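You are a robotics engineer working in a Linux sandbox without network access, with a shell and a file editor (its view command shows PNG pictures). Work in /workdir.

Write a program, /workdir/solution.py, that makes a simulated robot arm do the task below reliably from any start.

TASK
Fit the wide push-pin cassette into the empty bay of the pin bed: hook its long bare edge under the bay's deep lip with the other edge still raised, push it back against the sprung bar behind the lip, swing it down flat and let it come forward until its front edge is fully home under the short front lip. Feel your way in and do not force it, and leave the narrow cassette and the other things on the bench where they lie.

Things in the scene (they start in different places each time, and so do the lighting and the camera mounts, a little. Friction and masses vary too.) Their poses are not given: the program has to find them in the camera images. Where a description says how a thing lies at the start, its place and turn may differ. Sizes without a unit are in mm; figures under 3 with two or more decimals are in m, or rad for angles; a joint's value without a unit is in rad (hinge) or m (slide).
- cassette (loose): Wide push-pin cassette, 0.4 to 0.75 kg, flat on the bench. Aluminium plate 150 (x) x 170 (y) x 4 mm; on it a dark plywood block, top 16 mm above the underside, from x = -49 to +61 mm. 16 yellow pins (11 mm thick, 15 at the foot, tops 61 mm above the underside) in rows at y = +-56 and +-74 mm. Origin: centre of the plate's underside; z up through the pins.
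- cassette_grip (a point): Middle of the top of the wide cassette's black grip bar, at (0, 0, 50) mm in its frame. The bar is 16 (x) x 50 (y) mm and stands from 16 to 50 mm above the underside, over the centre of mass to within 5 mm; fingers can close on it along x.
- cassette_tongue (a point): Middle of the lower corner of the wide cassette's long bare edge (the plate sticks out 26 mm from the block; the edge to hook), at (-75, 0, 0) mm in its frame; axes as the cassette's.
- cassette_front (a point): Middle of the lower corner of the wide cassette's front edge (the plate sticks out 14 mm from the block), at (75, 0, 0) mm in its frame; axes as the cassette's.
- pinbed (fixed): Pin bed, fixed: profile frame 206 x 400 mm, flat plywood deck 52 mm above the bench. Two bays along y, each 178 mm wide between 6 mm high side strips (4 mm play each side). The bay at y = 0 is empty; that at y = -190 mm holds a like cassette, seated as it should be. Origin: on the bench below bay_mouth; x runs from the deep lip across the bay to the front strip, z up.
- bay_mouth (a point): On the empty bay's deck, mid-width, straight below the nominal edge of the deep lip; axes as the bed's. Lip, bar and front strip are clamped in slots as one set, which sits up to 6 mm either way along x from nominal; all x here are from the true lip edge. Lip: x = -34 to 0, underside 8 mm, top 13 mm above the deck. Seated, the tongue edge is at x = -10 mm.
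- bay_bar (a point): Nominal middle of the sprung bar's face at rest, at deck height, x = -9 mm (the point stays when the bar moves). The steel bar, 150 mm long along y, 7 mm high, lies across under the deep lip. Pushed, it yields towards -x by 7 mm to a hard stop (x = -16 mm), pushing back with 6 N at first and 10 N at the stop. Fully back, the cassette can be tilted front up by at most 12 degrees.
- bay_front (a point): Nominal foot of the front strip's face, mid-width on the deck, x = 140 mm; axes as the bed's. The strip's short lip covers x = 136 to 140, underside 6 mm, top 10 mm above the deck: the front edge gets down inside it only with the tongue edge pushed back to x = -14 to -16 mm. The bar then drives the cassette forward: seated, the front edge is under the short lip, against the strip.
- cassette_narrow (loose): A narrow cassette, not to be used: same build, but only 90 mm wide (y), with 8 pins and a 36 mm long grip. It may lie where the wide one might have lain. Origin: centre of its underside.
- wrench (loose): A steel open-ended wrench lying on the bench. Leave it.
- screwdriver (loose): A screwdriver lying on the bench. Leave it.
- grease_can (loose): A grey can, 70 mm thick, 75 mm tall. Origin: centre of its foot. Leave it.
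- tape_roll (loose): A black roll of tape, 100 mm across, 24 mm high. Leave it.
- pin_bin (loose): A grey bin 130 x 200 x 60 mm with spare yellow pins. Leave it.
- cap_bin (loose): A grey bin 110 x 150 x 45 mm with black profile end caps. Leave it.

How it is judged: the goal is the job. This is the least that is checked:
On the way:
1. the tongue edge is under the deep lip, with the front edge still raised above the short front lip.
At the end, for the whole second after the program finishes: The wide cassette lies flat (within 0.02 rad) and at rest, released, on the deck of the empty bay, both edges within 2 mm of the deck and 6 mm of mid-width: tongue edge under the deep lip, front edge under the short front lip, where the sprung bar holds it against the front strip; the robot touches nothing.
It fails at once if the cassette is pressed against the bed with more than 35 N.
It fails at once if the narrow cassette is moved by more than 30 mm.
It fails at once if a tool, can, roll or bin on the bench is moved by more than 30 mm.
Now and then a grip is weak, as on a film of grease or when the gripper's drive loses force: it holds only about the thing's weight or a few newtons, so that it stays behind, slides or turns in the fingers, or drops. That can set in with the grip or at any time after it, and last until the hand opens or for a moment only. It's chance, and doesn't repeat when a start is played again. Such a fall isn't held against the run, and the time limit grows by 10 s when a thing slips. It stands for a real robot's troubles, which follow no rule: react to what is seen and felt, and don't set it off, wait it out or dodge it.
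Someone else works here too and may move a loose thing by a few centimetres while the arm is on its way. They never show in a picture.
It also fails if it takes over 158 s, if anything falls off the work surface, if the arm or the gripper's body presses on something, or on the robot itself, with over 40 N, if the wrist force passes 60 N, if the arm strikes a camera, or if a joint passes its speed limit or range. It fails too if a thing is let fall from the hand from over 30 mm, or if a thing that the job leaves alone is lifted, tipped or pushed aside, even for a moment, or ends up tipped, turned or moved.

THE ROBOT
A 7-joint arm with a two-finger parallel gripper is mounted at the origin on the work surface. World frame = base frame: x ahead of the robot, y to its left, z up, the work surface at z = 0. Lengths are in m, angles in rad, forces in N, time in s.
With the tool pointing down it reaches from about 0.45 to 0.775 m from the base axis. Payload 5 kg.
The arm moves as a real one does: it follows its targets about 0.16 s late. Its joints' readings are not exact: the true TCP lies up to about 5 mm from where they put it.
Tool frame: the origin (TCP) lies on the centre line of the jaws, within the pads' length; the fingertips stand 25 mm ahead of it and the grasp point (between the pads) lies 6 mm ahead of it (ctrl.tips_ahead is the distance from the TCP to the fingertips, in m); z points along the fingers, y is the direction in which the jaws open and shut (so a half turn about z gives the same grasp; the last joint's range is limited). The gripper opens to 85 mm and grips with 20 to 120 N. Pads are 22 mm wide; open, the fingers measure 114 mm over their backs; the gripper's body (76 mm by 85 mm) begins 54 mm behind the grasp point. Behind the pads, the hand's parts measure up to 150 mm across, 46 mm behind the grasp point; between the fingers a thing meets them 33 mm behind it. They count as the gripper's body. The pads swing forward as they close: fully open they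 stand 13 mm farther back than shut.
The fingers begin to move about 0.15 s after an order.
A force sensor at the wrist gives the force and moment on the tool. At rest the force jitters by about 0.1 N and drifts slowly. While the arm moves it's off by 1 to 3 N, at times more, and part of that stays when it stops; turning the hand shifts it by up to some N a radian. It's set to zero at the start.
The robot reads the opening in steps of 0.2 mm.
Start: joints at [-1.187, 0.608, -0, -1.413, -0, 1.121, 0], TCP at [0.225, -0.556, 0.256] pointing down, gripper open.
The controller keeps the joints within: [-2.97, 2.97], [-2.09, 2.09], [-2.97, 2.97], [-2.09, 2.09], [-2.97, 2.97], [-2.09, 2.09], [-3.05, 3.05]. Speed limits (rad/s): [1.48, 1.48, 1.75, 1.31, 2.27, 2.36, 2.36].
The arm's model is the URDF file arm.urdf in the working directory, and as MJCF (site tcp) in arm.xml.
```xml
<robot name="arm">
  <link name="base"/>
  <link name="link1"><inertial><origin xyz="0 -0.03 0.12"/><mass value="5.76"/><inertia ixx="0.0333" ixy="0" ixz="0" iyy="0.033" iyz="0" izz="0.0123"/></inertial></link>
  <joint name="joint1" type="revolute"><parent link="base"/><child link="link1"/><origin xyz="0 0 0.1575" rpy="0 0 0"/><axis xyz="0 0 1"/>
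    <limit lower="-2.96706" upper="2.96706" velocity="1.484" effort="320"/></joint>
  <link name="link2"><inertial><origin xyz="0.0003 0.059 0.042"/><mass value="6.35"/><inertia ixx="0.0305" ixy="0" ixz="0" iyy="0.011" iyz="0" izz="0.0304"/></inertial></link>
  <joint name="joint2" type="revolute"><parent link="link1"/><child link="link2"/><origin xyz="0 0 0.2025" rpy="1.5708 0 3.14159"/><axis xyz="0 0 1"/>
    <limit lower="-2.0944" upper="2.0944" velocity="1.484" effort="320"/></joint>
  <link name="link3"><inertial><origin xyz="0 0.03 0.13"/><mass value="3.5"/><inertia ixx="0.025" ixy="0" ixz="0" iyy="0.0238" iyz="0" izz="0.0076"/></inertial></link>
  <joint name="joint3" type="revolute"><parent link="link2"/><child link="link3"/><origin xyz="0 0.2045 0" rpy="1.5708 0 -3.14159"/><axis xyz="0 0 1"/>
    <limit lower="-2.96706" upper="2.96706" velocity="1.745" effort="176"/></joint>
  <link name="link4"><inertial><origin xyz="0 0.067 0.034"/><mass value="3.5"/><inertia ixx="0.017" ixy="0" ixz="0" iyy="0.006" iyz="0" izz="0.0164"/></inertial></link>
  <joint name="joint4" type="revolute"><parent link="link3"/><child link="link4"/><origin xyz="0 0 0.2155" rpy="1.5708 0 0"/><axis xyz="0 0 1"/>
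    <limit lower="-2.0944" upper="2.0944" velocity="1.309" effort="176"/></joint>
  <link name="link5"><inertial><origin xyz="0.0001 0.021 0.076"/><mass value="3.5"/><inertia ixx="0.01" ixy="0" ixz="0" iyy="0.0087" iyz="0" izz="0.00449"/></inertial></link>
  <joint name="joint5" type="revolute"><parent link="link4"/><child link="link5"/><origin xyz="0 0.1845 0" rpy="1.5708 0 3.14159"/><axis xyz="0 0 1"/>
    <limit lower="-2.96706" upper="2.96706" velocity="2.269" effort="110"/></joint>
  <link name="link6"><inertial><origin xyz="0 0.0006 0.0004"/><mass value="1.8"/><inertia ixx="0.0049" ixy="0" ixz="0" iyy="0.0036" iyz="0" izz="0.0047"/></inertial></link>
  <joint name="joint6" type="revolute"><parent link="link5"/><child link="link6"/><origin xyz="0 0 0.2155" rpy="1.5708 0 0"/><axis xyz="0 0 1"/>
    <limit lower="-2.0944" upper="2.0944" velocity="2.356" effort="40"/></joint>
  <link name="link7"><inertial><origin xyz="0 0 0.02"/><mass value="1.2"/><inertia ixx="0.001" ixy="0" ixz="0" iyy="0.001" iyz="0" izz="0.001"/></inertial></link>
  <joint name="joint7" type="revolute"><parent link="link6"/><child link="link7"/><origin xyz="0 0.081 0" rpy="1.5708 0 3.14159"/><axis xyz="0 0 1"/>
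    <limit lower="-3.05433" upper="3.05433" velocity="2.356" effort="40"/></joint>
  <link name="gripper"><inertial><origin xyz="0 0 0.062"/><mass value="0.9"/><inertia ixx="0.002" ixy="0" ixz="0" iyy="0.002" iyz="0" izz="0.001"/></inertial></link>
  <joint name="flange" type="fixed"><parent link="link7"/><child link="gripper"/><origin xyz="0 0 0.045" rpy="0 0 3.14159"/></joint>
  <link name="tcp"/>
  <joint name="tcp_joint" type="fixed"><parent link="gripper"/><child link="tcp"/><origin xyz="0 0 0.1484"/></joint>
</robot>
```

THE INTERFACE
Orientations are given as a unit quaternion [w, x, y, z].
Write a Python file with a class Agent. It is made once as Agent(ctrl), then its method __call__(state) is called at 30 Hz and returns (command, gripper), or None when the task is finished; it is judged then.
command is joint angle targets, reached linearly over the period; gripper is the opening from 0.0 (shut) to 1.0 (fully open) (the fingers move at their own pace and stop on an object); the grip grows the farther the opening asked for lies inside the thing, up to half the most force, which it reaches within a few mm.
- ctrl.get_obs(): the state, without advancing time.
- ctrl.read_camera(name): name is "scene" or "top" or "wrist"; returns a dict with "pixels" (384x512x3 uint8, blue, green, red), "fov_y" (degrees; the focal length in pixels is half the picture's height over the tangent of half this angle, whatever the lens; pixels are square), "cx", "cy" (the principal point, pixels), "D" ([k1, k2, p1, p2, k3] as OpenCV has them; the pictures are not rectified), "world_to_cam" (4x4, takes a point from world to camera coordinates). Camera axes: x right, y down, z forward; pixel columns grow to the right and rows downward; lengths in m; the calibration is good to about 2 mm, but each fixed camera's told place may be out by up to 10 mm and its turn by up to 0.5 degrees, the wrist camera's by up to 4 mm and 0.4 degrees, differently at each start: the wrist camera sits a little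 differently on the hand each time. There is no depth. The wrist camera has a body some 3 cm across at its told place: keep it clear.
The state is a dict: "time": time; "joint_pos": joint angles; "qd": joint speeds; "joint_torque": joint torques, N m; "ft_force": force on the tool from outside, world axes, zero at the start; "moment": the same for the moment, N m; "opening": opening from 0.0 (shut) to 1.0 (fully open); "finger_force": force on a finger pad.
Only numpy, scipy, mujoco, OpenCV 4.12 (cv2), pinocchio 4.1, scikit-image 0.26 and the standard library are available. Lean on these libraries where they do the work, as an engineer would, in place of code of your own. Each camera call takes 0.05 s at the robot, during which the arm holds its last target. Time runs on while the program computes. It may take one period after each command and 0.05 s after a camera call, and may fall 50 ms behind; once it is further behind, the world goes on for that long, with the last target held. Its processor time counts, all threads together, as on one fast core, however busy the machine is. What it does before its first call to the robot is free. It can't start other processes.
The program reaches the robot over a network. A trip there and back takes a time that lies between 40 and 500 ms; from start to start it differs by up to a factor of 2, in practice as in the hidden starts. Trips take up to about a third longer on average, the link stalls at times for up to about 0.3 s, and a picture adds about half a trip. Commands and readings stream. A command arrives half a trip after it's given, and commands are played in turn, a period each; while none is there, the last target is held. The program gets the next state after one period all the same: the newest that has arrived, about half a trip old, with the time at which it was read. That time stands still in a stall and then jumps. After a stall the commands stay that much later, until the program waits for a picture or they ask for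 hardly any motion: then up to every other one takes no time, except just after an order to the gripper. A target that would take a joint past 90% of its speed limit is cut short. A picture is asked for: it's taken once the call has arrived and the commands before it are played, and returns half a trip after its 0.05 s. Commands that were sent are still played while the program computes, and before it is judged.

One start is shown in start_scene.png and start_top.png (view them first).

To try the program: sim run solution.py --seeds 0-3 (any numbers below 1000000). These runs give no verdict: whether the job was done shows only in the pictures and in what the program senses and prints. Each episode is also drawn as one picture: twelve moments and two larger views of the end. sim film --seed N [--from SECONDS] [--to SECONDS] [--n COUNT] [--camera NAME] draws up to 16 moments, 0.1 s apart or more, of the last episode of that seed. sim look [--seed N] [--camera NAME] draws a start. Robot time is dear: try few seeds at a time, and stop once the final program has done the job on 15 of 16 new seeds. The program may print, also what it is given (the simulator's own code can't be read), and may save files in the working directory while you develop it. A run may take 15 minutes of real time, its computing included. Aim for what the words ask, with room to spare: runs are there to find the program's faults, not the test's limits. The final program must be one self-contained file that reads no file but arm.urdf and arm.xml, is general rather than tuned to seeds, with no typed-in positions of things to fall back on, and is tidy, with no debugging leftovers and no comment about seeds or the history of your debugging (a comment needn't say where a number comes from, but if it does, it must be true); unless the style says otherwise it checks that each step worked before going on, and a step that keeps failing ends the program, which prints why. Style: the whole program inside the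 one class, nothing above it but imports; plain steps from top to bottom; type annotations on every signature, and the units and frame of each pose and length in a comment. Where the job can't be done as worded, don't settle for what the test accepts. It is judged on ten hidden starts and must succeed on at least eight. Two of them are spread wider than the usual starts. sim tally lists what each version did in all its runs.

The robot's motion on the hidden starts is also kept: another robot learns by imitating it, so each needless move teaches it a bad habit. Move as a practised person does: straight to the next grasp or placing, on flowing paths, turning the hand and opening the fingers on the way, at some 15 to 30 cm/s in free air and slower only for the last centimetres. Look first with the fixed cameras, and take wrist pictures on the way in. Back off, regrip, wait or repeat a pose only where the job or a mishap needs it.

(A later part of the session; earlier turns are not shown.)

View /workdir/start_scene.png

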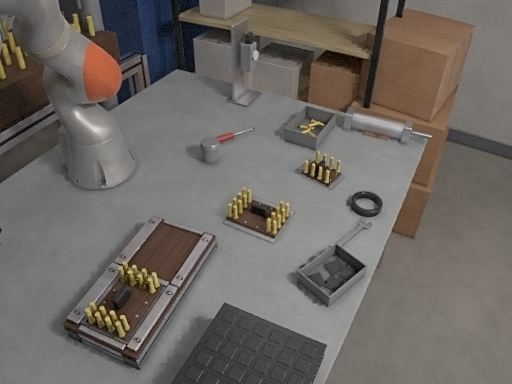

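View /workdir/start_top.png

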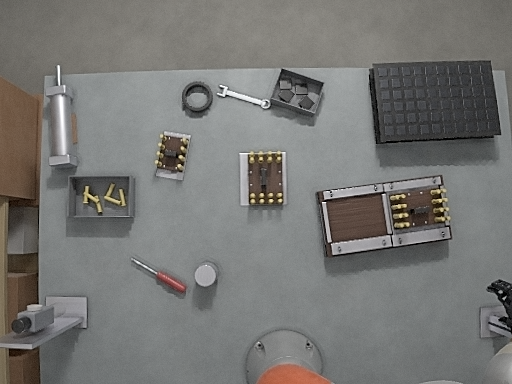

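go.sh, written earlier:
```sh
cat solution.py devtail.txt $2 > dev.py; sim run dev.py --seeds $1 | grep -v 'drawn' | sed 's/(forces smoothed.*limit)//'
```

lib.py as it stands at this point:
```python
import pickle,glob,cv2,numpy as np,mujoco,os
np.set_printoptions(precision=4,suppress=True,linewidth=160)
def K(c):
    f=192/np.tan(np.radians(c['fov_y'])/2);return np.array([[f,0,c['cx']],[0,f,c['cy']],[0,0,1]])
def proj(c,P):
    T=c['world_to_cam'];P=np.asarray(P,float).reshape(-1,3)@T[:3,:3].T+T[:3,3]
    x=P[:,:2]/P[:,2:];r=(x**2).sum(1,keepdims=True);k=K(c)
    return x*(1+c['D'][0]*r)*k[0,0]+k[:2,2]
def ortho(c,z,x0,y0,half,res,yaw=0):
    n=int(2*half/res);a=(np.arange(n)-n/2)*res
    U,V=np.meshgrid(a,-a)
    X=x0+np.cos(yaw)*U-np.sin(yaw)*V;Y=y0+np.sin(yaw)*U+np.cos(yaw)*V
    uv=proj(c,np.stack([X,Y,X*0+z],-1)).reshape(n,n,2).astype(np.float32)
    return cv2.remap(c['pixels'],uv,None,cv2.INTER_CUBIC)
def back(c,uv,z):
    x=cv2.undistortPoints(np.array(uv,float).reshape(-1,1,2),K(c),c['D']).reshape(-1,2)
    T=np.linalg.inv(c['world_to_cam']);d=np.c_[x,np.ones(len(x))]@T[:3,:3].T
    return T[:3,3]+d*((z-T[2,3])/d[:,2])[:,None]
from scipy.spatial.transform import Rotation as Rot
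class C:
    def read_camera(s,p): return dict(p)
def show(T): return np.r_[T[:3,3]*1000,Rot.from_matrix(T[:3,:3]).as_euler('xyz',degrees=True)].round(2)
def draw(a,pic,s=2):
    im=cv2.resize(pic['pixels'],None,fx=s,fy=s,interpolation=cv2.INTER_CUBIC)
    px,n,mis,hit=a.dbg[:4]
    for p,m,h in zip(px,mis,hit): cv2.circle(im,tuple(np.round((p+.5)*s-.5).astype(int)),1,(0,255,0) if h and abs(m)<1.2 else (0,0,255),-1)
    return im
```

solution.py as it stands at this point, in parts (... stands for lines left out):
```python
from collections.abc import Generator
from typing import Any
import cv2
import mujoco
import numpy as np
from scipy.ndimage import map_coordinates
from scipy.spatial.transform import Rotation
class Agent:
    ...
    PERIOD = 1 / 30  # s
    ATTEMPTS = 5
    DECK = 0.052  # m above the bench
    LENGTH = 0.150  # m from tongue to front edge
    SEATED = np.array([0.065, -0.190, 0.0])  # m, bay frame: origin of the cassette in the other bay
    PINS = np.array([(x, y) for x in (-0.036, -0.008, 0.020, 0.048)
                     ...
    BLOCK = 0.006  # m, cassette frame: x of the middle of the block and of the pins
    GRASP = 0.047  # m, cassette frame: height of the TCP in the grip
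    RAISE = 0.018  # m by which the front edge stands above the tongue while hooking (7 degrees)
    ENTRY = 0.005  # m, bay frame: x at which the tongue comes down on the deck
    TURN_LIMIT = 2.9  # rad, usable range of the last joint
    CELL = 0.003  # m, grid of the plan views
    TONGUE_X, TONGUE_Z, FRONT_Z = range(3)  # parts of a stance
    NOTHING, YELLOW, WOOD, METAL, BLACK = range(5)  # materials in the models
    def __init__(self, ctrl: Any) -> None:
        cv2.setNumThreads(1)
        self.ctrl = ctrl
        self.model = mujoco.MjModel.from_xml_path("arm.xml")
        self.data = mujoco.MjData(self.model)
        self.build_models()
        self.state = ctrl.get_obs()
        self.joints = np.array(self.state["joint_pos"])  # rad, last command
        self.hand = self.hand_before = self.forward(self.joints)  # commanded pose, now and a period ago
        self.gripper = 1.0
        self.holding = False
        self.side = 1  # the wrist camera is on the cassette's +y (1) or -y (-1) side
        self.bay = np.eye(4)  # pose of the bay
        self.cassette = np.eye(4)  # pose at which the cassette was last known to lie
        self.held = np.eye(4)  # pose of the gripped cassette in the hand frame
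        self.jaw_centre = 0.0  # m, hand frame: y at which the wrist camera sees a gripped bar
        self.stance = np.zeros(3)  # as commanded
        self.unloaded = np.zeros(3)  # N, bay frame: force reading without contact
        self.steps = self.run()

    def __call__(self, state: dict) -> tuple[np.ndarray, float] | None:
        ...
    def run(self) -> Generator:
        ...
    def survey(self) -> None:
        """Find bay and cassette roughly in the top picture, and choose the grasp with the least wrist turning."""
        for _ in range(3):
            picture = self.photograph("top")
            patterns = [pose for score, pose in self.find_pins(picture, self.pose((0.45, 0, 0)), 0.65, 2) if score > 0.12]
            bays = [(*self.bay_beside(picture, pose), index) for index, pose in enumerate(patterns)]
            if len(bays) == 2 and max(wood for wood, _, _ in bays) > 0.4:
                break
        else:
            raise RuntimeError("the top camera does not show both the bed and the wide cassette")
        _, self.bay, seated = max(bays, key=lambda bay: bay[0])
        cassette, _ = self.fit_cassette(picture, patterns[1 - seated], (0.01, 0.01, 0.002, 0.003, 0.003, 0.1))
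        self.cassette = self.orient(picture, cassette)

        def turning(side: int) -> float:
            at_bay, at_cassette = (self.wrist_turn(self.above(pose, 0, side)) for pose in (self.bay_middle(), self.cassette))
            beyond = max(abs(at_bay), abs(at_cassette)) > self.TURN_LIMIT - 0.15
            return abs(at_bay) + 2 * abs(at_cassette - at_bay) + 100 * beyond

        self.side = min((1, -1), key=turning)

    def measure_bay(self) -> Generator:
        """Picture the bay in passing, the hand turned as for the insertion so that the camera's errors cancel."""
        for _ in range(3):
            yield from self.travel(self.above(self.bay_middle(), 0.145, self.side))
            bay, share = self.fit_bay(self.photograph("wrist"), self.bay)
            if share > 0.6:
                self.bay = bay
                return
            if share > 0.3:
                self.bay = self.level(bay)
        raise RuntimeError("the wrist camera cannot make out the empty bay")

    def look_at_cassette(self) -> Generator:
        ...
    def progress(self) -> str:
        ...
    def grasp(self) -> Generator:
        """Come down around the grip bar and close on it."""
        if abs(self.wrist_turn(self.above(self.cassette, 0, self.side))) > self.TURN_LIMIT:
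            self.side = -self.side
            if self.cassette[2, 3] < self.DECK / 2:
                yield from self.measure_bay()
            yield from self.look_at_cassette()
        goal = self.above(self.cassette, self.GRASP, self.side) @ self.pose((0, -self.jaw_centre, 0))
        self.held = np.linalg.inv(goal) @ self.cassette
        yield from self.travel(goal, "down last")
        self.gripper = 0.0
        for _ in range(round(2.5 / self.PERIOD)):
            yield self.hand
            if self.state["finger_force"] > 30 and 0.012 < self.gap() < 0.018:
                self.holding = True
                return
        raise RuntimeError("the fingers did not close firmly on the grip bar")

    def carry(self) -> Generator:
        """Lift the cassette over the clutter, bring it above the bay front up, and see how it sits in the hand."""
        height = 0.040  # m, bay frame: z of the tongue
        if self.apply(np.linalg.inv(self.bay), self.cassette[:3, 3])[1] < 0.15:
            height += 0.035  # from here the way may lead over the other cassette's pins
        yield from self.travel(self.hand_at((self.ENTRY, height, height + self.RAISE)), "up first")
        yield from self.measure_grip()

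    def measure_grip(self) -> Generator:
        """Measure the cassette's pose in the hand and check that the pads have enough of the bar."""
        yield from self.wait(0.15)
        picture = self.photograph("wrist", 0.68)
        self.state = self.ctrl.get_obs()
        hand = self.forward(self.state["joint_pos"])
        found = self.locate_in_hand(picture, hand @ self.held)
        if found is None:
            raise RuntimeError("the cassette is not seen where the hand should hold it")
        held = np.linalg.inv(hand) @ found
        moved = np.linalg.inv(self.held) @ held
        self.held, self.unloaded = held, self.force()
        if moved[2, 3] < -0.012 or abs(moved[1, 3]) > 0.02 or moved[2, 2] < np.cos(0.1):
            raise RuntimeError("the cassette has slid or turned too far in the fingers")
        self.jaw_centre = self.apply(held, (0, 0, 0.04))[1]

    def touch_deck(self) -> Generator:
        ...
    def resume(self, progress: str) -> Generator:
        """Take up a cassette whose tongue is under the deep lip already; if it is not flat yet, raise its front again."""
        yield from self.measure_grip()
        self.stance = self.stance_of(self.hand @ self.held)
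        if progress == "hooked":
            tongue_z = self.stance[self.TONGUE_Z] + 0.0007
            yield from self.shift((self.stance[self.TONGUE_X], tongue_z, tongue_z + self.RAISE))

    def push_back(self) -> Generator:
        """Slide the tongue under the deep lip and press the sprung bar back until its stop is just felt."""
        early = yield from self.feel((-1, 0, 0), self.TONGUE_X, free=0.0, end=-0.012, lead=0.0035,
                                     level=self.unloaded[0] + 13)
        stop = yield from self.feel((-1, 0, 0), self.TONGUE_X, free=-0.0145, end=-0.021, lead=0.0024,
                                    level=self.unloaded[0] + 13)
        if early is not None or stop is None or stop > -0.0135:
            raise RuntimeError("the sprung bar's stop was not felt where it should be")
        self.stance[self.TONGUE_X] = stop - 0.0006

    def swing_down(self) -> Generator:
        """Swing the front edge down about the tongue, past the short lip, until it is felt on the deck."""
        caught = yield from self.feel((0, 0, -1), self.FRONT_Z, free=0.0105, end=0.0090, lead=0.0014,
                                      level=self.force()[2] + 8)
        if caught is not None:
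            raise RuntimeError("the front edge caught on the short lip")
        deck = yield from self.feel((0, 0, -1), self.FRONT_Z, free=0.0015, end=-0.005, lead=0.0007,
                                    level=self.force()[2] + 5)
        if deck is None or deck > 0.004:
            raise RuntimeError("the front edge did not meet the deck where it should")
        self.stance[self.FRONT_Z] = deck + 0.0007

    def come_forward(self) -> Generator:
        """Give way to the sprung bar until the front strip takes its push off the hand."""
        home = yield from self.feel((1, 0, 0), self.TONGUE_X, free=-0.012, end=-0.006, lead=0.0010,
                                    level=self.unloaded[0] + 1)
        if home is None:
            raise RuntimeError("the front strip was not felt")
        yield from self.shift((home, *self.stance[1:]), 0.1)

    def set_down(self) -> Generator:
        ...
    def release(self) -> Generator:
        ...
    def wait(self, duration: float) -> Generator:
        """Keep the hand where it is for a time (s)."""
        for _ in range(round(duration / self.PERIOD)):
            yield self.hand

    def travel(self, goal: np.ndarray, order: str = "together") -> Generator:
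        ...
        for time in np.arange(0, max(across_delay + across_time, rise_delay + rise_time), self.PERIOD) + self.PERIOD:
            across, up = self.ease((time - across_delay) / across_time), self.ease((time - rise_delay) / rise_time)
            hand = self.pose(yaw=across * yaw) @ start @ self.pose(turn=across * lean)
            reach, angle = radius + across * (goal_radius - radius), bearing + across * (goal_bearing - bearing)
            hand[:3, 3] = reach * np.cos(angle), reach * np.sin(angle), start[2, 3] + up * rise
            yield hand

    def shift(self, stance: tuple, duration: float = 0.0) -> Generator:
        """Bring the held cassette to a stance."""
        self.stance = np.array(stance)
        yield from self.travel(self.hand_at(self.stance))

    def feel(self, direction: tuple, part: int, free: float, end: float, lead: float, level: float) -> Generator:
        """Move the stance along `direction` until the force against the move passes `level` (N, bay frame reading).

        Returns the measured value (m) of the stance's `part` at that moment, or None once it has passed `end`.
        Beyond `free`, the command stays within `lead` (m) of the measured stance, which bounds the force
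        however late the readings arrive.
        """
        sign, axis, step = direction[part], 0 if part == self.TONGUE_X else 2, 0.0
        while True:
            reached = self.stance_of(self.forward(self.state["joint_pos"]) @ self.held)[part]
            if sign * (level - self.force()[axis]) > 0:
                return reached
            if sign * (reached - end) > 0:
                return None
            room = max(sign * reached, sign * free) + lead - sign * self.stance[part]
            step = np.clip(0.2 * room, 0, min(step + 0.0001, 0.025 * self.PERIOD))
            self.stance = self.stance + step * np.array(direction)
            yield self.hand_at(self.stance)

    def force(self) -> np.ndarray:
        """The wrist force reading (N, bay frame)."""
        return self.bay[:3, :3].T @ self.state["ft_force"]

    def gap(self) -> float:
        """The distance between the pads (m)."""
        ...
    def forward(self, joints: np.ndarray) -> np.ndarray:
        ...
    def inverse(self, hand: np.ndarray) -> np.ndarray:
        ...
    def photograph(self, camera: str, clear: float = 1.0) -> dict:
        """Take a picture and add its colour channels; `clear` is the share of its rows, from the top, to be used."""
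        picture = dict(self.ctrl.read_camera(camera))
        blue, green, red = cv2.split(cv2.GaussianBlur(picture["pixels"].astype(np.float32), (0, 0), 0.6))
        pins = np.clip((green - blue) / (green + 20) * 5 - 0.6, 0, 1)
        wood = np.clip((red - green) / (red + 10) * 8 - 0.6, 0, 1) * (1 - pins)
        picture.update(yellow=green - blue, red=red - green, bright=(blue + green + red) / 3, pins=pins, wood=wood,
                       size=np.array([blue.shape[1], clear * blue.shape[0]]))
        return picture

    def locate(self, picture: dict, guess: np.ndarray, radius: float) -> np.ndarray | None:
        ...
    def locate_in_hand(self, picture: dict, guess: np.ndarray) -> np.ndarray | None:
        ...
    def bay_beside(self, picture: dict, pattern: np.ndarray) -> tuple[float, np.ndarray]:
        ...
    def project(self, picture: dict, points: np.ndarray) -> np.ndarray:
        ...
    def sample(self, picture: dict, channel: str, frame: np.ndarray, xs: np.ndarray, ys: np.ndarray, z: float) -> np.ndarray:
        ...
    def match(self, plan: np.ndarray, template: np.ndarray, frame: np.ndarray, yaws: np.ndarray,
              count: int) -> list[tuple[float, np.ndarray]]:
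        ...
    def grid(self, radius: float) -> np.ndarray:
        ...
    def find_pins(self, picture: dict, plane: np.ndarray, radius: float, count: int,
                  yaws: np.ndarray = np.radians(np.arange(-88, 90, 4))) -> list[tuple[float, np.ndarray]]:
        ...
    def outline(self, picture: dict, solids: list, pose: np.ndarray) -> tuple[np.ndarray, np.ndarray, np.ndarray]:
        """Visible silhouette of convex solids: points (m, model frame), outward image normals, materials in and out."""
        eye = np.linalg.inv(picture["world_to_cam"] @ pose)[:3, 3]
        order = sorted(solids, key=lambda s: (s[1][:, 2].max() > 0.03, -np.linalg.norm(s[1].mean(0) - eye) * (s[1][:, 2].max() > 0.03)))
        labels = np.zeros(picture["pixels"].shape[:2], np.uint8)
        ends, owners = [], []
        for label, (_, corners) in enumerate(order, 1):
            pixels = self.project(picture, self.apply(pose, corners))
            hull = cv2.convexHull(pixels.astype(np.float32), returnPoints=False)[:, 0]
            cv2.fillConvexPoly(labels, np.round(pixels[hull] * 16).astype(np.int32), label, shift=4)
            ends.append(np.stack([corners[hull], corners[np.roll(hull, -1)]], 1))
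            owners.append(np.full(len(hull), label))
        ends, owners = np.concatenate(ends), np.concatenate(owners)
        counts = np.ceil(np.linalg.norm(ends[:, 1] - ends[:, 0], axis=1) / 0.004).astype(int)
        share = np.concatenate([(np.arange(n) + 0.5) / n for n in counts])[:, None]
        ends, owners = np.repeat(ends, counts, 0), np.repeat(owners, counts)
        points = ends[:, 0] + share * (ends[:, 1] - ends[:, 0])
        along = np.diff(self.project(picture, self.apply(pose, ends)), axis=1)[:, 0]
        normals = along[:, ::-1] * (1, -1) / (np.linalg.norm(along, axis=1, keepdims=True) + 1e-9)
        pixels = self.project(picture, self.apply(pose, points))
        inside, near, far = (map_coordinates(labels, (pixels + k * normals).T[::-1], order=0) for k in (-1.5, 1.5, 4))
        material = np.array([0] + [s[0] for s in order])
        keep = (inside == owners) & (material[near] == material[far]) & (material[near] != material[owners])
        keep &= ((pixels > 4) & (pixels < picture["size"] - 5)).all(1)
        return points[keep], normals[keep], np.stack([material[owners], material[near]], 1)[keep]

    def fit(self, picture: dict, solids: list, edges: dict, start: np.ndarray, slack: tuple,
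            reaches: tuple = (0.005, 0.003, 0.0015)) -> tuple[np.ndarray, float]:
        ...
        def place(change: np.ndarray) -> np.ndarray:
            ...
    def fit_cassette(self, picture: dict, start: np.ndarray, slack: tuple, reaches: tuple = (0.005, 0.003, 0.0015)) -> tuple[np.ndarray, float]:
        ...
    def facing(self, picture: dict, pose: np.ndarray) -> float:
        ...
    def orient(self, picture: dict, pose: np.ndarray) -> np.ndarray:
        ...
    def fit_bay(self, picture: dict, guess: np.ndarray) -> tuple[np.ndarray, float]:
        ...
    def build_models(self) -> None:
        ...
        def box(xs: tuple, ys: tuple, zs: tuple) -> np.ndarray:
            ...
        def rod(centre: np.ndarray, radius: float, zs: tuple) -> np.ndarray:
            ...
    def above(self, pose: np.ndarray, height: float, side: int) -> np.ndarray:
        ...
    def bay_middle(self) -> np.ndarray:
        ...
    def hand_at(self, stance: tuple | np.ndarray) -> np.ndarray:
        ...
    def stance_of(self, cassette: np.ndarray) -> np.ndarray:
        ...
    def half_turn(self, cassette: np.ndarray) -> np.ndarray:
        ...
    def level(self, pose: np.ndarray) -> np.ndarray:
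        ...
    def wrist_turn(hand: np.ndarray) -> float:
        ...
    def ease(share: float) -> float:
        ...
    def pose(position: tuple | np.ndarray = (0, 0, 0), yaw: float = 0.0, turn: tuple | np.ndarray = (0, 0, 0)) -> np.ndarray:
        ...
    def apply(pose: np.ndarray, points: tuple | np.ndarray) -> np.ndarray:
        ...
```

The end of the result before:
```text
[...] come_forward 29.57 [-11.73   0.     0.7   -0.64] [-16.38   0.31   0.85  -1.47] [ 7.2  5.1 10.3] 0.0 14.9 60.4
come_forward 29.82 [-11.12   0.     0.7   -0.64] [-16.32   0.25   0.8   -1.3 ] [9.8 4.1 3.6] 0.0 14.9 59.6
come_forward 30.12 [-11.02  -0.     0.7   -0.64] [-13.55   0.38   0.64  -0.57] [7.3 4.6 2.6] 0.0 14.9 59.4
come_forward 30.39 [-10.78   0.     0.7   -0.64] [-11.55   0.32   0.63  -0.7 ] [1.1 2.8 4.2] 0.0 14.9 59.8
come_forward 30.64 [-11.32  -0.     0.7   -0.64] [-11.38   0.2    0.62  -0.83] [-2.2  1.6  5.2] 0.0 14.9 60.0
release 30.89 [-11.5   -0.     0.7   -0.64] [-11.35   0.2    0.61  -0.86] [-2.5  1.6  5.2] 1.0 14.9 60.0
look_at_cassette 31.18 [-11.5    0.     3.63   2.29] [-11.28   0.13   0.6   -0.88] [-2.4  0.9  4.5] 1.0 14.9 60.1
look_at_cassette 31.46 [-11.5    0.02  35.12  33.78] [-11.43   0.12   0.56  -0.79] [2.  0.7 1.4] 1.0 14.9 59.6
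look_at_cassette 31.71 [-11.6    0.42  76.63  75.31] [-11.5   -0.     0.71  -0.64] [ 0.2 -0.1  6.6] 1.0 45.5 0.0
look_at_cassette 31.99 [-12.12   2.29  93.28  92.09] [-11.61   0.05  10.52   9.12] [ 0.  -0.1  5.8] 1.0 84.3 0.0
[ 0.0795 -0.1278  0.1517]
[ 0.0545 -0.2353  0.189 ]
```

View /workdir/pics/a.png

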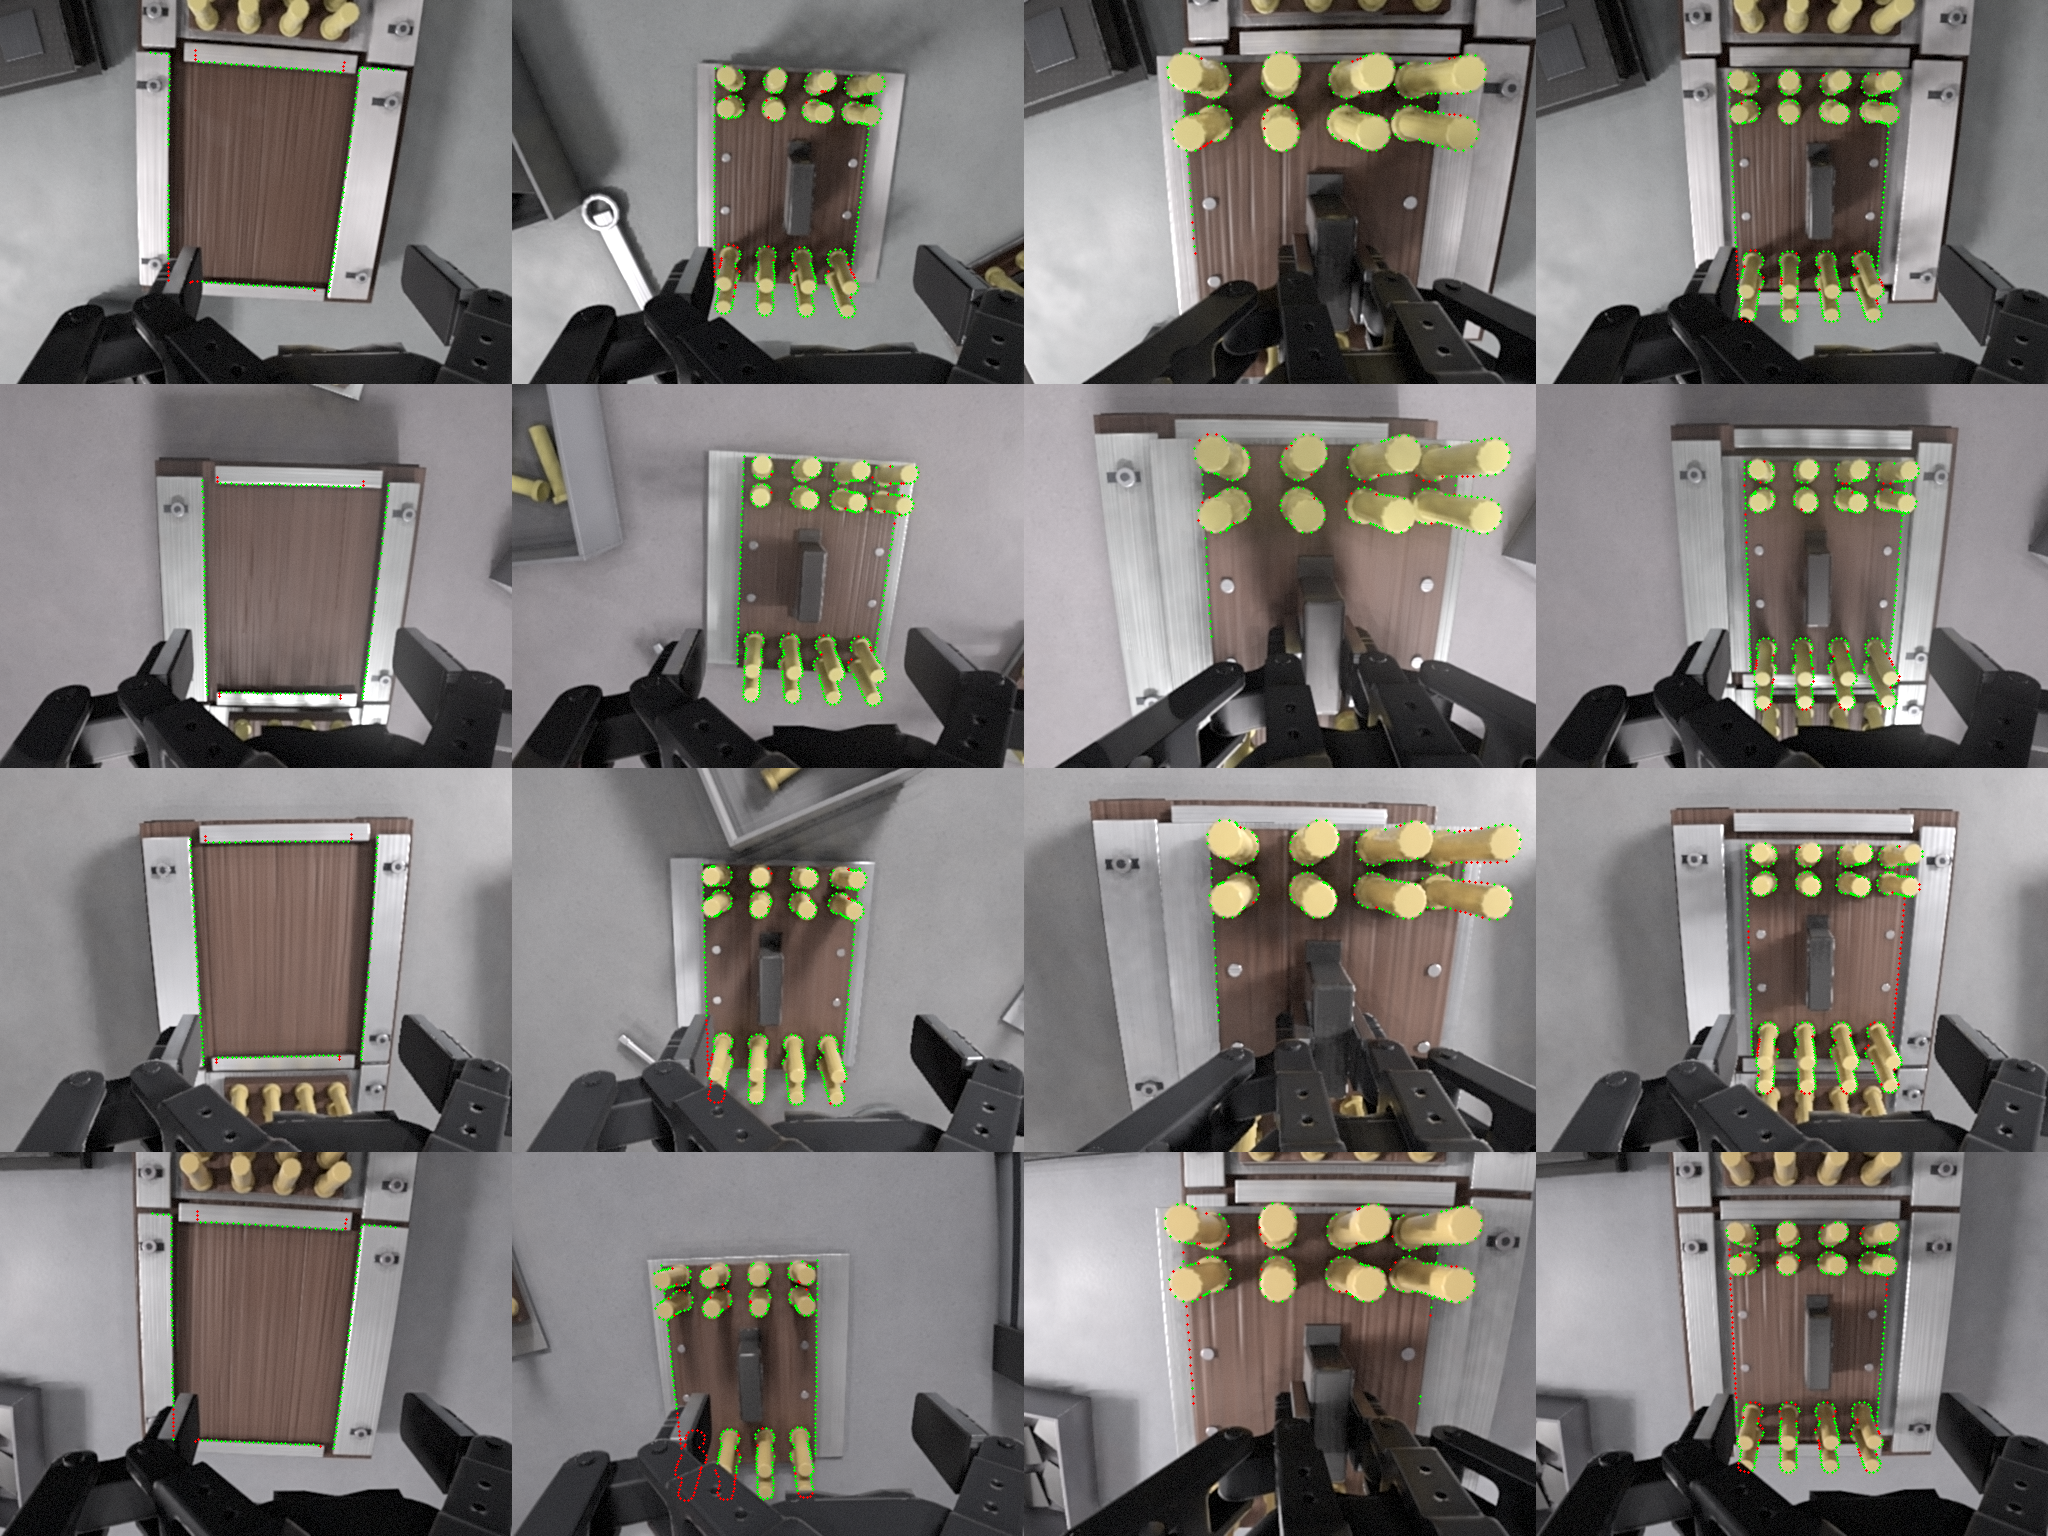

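```bash
cd /workdir; cat > ed.py <<'E'
def edit(*pairs,f='solution.py'):
    s=open(f).read()
    for a,b in pairs:
        assert s.count(a)==1,(s.count(a),a)
        s=s.replace(a,b)
    open(f,'w').write(s)
E
python - <<'E'
from ed import edit
edit(('''        self.bay = np.eye(4)  # pose''','''        self.mount = np.eye(4)  # pose of the hand in the wrist camera's frame
        self.bay = np.eye(4)  # pose'''),
('''        for _ in range(3):
            picture = self.photograph("top")''','''        self.mount = self.ctrl.read_camera("wrist")["world_to_cam"] @ self.hand
        for _ in range(3):
            picture = self.photograph("top")'''),
('''        yield from self.wait(0.15)
        picture = self.photograph("wrist", 0.68)
        self.state = self.ctrl.get_obs()
        hand = self.forward(self.state["joint_pos"])
''','''        picture = self.photograph("wrist", 0.68)
        hand = np.linalg.inv(picture["world_to_cam"]) @ self.mount
'''),
('def measure_grip(self) -> Generator','def measure_grip(self) -> None'),
('''        yield from self.measure_grip()

''','''        self.measure_grip()
        self.unloaded = self.force()

'''),
('yield from self.measure_grip()','self.measure_grip()'),
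('self.held, self.unloaded = held, self.force()','self.held = held'),
('''        yield from self.travel(goal, "down last")
        self.gripper = 0.0
''','''        for hand in self.travel(goal, "down last"):
            if np.linalg.norm(hand[:3, 3] - goal[:3, 3]) < 0.010:
                self.gripper = 0.0
            yield hand
'''),
('''            yield self.hand
            if self.state["finger_force"] > 30''','''            yield self.hand
            if self.gap() > 0.04:
                self.unloaded = self.force()
            if self.state["finger_force"] > 30'''),
('free=0.0, end=-0.012, lead=0.0035','free=0.0, end=0.0, lead=0.0035'),
('''        caught = yield from self.feel((0, 0, -1), self.FRONT_Z, free=0.0105, end=0.0090, lead=0.0014,''',
'''        sag = self.measured_stance()[self.FRONT_Z] - self.stance[self.FRONT_Z]  # m, the arm's give under the bar's push
        caught = yield from self.feel((0, 0, -1), self.FRONT_Z, free=0.010, end=0.009, lead=0.0013 + sag,'''),
('free=0.0015, end=-0.005, lead=0.0007,','free=0.0005, end=-0.005, lead=0.0008 + sag,'),
('self.stance[self.FRONT_Z] = deck + 0.0007','self.stance[self.FRONT_Z] = deck + 0.0005'),
('reached = self.stance_of(self.forward(self.state["joint_pos"]) @ self.held)[part]','reached = self.measured_stance()[part]'),
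('np.clip(0.2 * room, 0, min(step + 0.0001, 0.025 * self.PERIOD))','np.clip(0.2 * room, 0.0003 * self.PERIOD, min(step + 0.0001, 0.02 * self.PERIOD))'),
('''    def force(self)''','''    def measured_stance(self) -> np.ndarray:
        """The held cassette's stance according to the joint readings."""
        return self.stance_of(self.forward(self.state["joint_pos"]) @ self.held)

    def force(self)'''),
('def shift(self, stance: tuple, duration: float = 0.0)','def shift(self, stance: tuple)'),
('        yield from self.shift((home, *self.stance[1:]), 0.1)\n','        self.stance[self.TONGUE_X] = home\n        yield self.hand_at(self.stance)\n'),
('''        picture.update(yellow=green - blue, red=red - green, bright=(blue + green + red) / 3, pins=pins, wood=wood,
                       size=np.array([blue.shape[1], clear * blue.shape[0]]))
''','''        bright = (blue + green + red) / 3
        rows = np.linspace(0, 1, len(bright))[:, None]
        fingers = (camera == "wrist") & (rows > 0.6) & (bright < 0.4 * np.median(bright)) & (red - green < 6)
        hidden = cv2.dilate(cv2.morphologyEx(fingers.astype(np.uint8), cv2.MORPH_OPEN, np.ones((7, 7))), np.ones((9, 9)))
        usable = np.pad(((hidden == 0) & (rows <= clear))[5:-5, 5:-5], 5).astype(np.uint8)
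        picture.update(yellow=green - blue, red=red - green, bright=bright, pins=pins, wood=wood, usable=usable)
        self.state = self.ctrl.get_obs()
'''),
('''keep &= ((pixels > 4) & (pixels < picture["size"] - 5)).all(1)''','''keep &= map_coordinates(picture["usable"], pixels.T[::-1], order=0) > 0'''),
)
edit(("grasp carry measure_grip touch","grasp carry touch"),("            if n=='measure_grip': print","            if n in('carry','resume'): print"),("    def photograph(s,*a):\n        p=super().photograph(*a); s.pics.append(({k:p[k] for k in ('pixels','fov_y','cx','cy','D','world_to_cam')},s.tag,","    def photograph(s,*a):\n        p=super().photograph(*a); s.pics.append(({k:p[k] for k in ('pixels','fov_y','cx','cy','D','world_to_cam')},'measure_grip' if len(a)>1 else s.tag,"),f='devtail.txt')
edit(("def read_camera(s,p): return dict(p)","def read_camera(s,p): return dict(p)\n    def get_obs(s): return {'joint_pos':np.zeros(7)}"),f='lib.py')
E
sh go.sh 4-11
```

```text
seed 4: ran (29.17 s, 0.38 s of it while the program computed)
  peaks : {'wrist_N': 20.13, 'joint_speed': 0.72}
  printed:
    5.2 bay [514.41, -222.47, 47.91, 0.03, 0.02, -10.0] side -1
    8.1 cas [534.55, 145.18, -3.71, 0.39, -0.26, 152.42] moved [ 6.1 -6.3 -3.5] loose [ 27.5 -52.1 -51.5] 365.5 [ 1.4 -1.4]
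    13.4 held change [-0.81, -0.53, -0.73, -0.21, 0.61, 0.2]
    15.7 touch_deck felt 0.27 [0.3 0.9 4.9]
    19.2 push_back felt -16.32 [13.3  0.9  0.8]
    23.7 swing_down felt -1.71 [7.3 2.4 7.8]
    25.4 come_forward felt -10.97 [0.9 1.2 4.4]
    27.5 cas [577.62, -233.4, 48.26, 0.04, 0.71, -9.94] moved [0.1 0.2 0.1] seated [-10.9   0.7  -1.1] 0.2 [ 0.8 -1.6]
    The cassette is seated.
    data/run_e87163e9.pkl shares [0.89, 0.93, 0.91, 0.81, 0.84] {'touch_deck': 3.7, 'push_back': 12.7, 'swing_down': 19.3, 'come_forward': 17.8}
seed 5: ran (24.21 s, 0.36 s of it while the program computed)
  peaks : {'wrist_N': 19.9, 'joint_speed': 0.39}
  printed:
    4.1 bay [456.13, -284.45, 49.41, 0.02, 0.02, -5.53] side -1
    6.3 cas [554.44, -11.33, -2.11, 0.0, 0.48, 35.54] moved [ 0.7 -7.4 -2. ] loose [ 15.  -51.  -52.2] 281.3 [ 1.6 -2.3]
    10.7 held change [-1.09, 0.05, -0.2, -0.0, -0.06, -0.17]
    12.8 touch_deck felt 0.34 [0.3 0.6 4.7]
    15.6 push_back felt -15.67 [13.1  0.6  0.5]
    18.8 swing_down felt -0.42 [8.3 1.  8. ]
    20.7 come_forward felt -9.88 [0.4 0.1 7.3]
    22.6 cas [520.65, -291.12, 50.53, -0.25, 0.39, -5.61] moved [-0.3 -0.4  0.1] seated [-10.1   1.    0. ] -0.4 [ 0.6 -2. ]
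    The cassette is seated.
    data/run_32f4e3bf.pkl shares [0.98, 0.92, 0.89, 0.89, 0.85] {'touch_deck': 4.0, 'push_back': 13.0, 'swing_down': 19.1, 'come_forward': 21.5}
seed 6: ran (26.61 s, 0.39 s of it while the program computed)
  peaks : {'wrist_N': 19.14, 'joint_speed': 0.66}
  printed:
    4.0 bay [393.67, -234.22, 53.44, -0.03, -0.01, -3.39] side -1
    7.4 cas [534.04, 347.26, 2.19, 0.34, -0.49, -139.09] moved [ 6.5 -0.4  2.3] loose [159.5 -51.6 -50.3] 588.8 [ 1.5 -1. ]
    13.8 held change [-1.64, -0.22, 0.16, 0.15, 0.15, 0.16]
    16.0 touch_deck felt 0.22 [ 0.8 -0.7  4.5]
    19.0 push_back felt -16.50 [13.4  3.5  2.2]
    21.6 swing_down felt 0.24 [7.6 1.2 9.1]
    23.2 come_forward felt -10.33 [0.9 0.2 3.2]
    25.1 cas [458.27, -237.76, 54.78, 0.01, 0.18, -3.33] moved [0.  0.3 0.1] seated [-10.3   1.1   0.6] 0.3 [ 0.6 -1.2]
    The cassette is seated.
    data/run_7be55a39.pkl shares [0.95, 0.91, 0.84, 0.89, 0.89] {'touch_deck': 4.1, 'push_back': 13.3, 'swing_down': 19.8, 'come_forward': 16.8}
seed 7: ran (31.42 s, 0.34 s of it while the program computed)
  peaks : {'wrist_N': 21.09, 'joint_speed': 0.76}
  printed:
    4.3 bay [372.78, -300.37, 51.55, 0.03, 0.01, -6.62] side -1
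    8.1 cas [488.13, 251.22, 0.09, -0.35, 0.23, 47.73] moved [ 3.3 -2.3  0.1] loose [  7.3 -51.4 -52.1] 561.2 [-1.6  1.8]
    16.7 held change [0.95, 1.35, 0.2, 0.53, 0.11, 0.18]
    18.3 touch_deck felt 1.16 [ 0.2 -0.3  4.1]
    21.6 push_back felt -15.96 [13.4  2.5  2. ]
    25.5 swing_down felt -0.91 [7.9 0.9 7.2]
    27.6 come_forward felt -9.96 [ 0.9 -0.3  3.9]
    29.8 cas [436.97, -307.49, 52.65, 0.04, 0.65, -6.6] moved [-0.4  0.4 -0.5] seated [-10.4   0.5  -1.2] 0.3 [ 0.9 -1.3]
    The cassette is seated.
    data/run_b1571c4b.pkl shares [0.3, 0.92, 0.92, 0.86, 0.89] {'touch_deck': 3.7, 'push_back': 13.2, 'swing_down': 21.4, 'come_forward': 15.2}
seed 8: ran (31.01 s, 0.34 s of it while the program computed)
  peaks : {'wrist_N': 21.83, 'joint_speed': 0.76}; upsets: ['cassette was moved 16 mm at 7.6 s']
  printed:
    5.0 bay [420.72, -233.5, 51.23, 0.05, 0.01, 5.92] side -1
    8.8 cas [574.94, 206.41, 0.16, 0.09, -0.1, -122.23] moved [ 7.9 12.7  0.2] loose [245.1 -51.5 -51.2] 421.6 [ 1.7 -1.2]
    15.1 held change [0.69, 0.05, -0.37, 0.13, 0.56, -0.06]
    16.6 touch_deck felt 1.34 [0.3 0.5 4.5]
    20.1 push_back felt -16.16 [13.5  2.8  2.5]
    25.2 swing_down felt -2.15 [8.2 1.9 7.9]
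    27.3 come_forward felt -10.20 [0.8 0.9 5. ]
    29.4 cas [484.69, -226.4, 51.89, 0.31, 1.02, 5.87] moved [-0.5  0.4 -0.5] seated [-10.6   0.4  -2.3] 0.5 [ 0.9 -1.3]
    The cassette is seated.
    data/run_b82cc596.pkl shares [0.93, 0.91, 0.91, 0.85, 0.9] {'touch_deck': 3.8, 'push_back': 13.5, 'swing_down': 21.9, 'come_forward': 21.3}
seed 9: ran (84.18 s, 1.03 s of it while the program computed)
  peaks : {'wrist_N': 21.07, 'joint_speed': 0.42}; upsets: ['cassette was moved 22 mm at 7.0 s']
  printed:
    4.1 bay [402.66, -271.41, 51.97, 0.02, -0.0, 5.9] side -1
    8.0 cas [433.18, 390.71, 0.69, 0.03, -0.32, -162.35] moved [-27.5 -16.8   0.6] loose [171.8 -52.  -51.1] 655.5 [ 1.2 -2. ]
    14.6 s: the cassette is not seen where the hand should hold it.
    32.8 cas [479.17, -263.65, 58.17, -0.37, -3.66, 5.92] moved [-2.5 -0.4 -2. ] loose [ 2.1  1.4 11. ] -0.1 [ 0.9 -1.7]
    36.1 s: the cassette is not seen where the hand should hold it.
    67.4 cas [479.33, -263.49, 58.26, -0.41, -3.61, 5.94] moved [-2.4 -0.2 -2.8] loose [ 2.2  1.6 11. ] 0.0 [ 0.9 -1.7]
    70.8 held change [-1.64, 0.68, -0.73, 0.36, -0.15, 0.04]
    73.2 touch_deck felt 0.17 [0.7 1.2 4.4]
    75.9 push_back felt -15.85 [13.   2.   2.3]
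    78.7 swing_down felt -0.12 [8.5 2.8 9.3]
    80.6 come_forward felt -9.86 [0.4 1.  7.1]
    82.6 cas [466.92, -265.26, 52.98, -0.08, 0.52, 5.79] moved [-0.5 -0.5 -0. ] seated [-10.4   1.2  -0.1] -0.5 [ 0.3 -2.8]
    The cassette is seated.
    data/run_62f97142.pkl shares [0.56, 0.92, 0.76, 0.68, 0.64, 0.69, 0.68, 0.68, 0.65, 0.67, 0.4, 0.69, 0.81, 0.66, 0.69, 0.65, 0.68, 0.67, 0.39, 0.68, 0.67, 0.65, 0.83, 0.73, 0.79] {'set_down': 8.9, 'touch_deck': 4.1, 'push_back': 13.1, 'swing_down': 21.4, 'come_forward': 15.2}
seed 10: ran (25.87 s, 0.37 s of it while the program computed)
  peaks : {'wrist_N': 19.87, 'joint_speed': 0.72}
  printed:
    4.5 bay [478.98, -296.31, 48.72, 0.01, 0.01, -8.54] side -1
    7.3 cas [593.84, 21.18, -2.18, 0.15, -0.29, 130.65] moved [-4.3 -5.7 -2. ] loose [123.2 -51.3 -50.6] 331.0 [ 1.5 -1.6]
    12.3 held change [2.05, 0.01, -0.85, 0.03, 0.19, 0.15]
    14.5 touch_deck felt 0.75 [0.1 1.3 4.5]
    17.8 push_back felt -16.30 [13.1  1.4  1.1]
    21.6 swing_down felt -0.99 [6.1 3.1 6.4]
    22.1 come_forward felt -16.23 [ 0.8  4.7 16. ]
    24.3 cas [542.92, -305.59, 50.25, 0.02, 0.08, -8.5] moved [ 5.8 -0.6  0.4] seated [-10.4   0.6   0.4] 0.3 [ 0.7 -1.3]
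    The cassette is seated.
    data/run_c1bceb2f.pkl shares [0.91, 0.93, 0.96, 0.84, 0.88] {'touch_deck': 4.0, 'push_back': 13.6, 'swing_down': 19.3, 'come_forward': 16.7}
seed 11: ran (29.15 s, 0.38 s of it while the program computed)
  peaks : {'wrist_N': 18.39, 'joint_speed': 0.47}
  printed:
    4.5 bay [402.89, -294.41, 49.22, 0.04, 0.03, -11.36] side -1
    7.9 cas [430.48, 130.41, -1.84, 0.21, 0.17, 129.57] moved [ 7.9 -7.5 -1.8] loose [  1.6 -51.1 -51.7] 421.9 [ 1.5 -1.3]
    13.4 held change [-1.92, 0.2, -6.31, 0.44, 0.81, -0.0]
    15.3 touch_deck felt 1.06 [-0.   1.2  4.1]
    18.3 push_back felt -15.59 [13.   1.5  1.9]
    23.3 swing_down felt -2.10 [8.9 1.8 9.1]
    25.4 come_forward felt -9.83 [0.4 0.7 7. ]
    27.5 cas [466.3, -306.87, 50.66, 0.19, 0.77, -11.41] moved [-0.5  0.4  0.6] seated [-10.4   1.1  -0.9] 0.3 [ 0.8 -1.2]
    The cassette is seated.
    data/run_b5c206e6.pkl shares [0.92, 0.95, 0.95, 0.88, 0.89] {'touch_deck': 4.1, 'push_back': 13.0, 'swing_down': 18.9, 'come_forward': 16.6}
8 run
```

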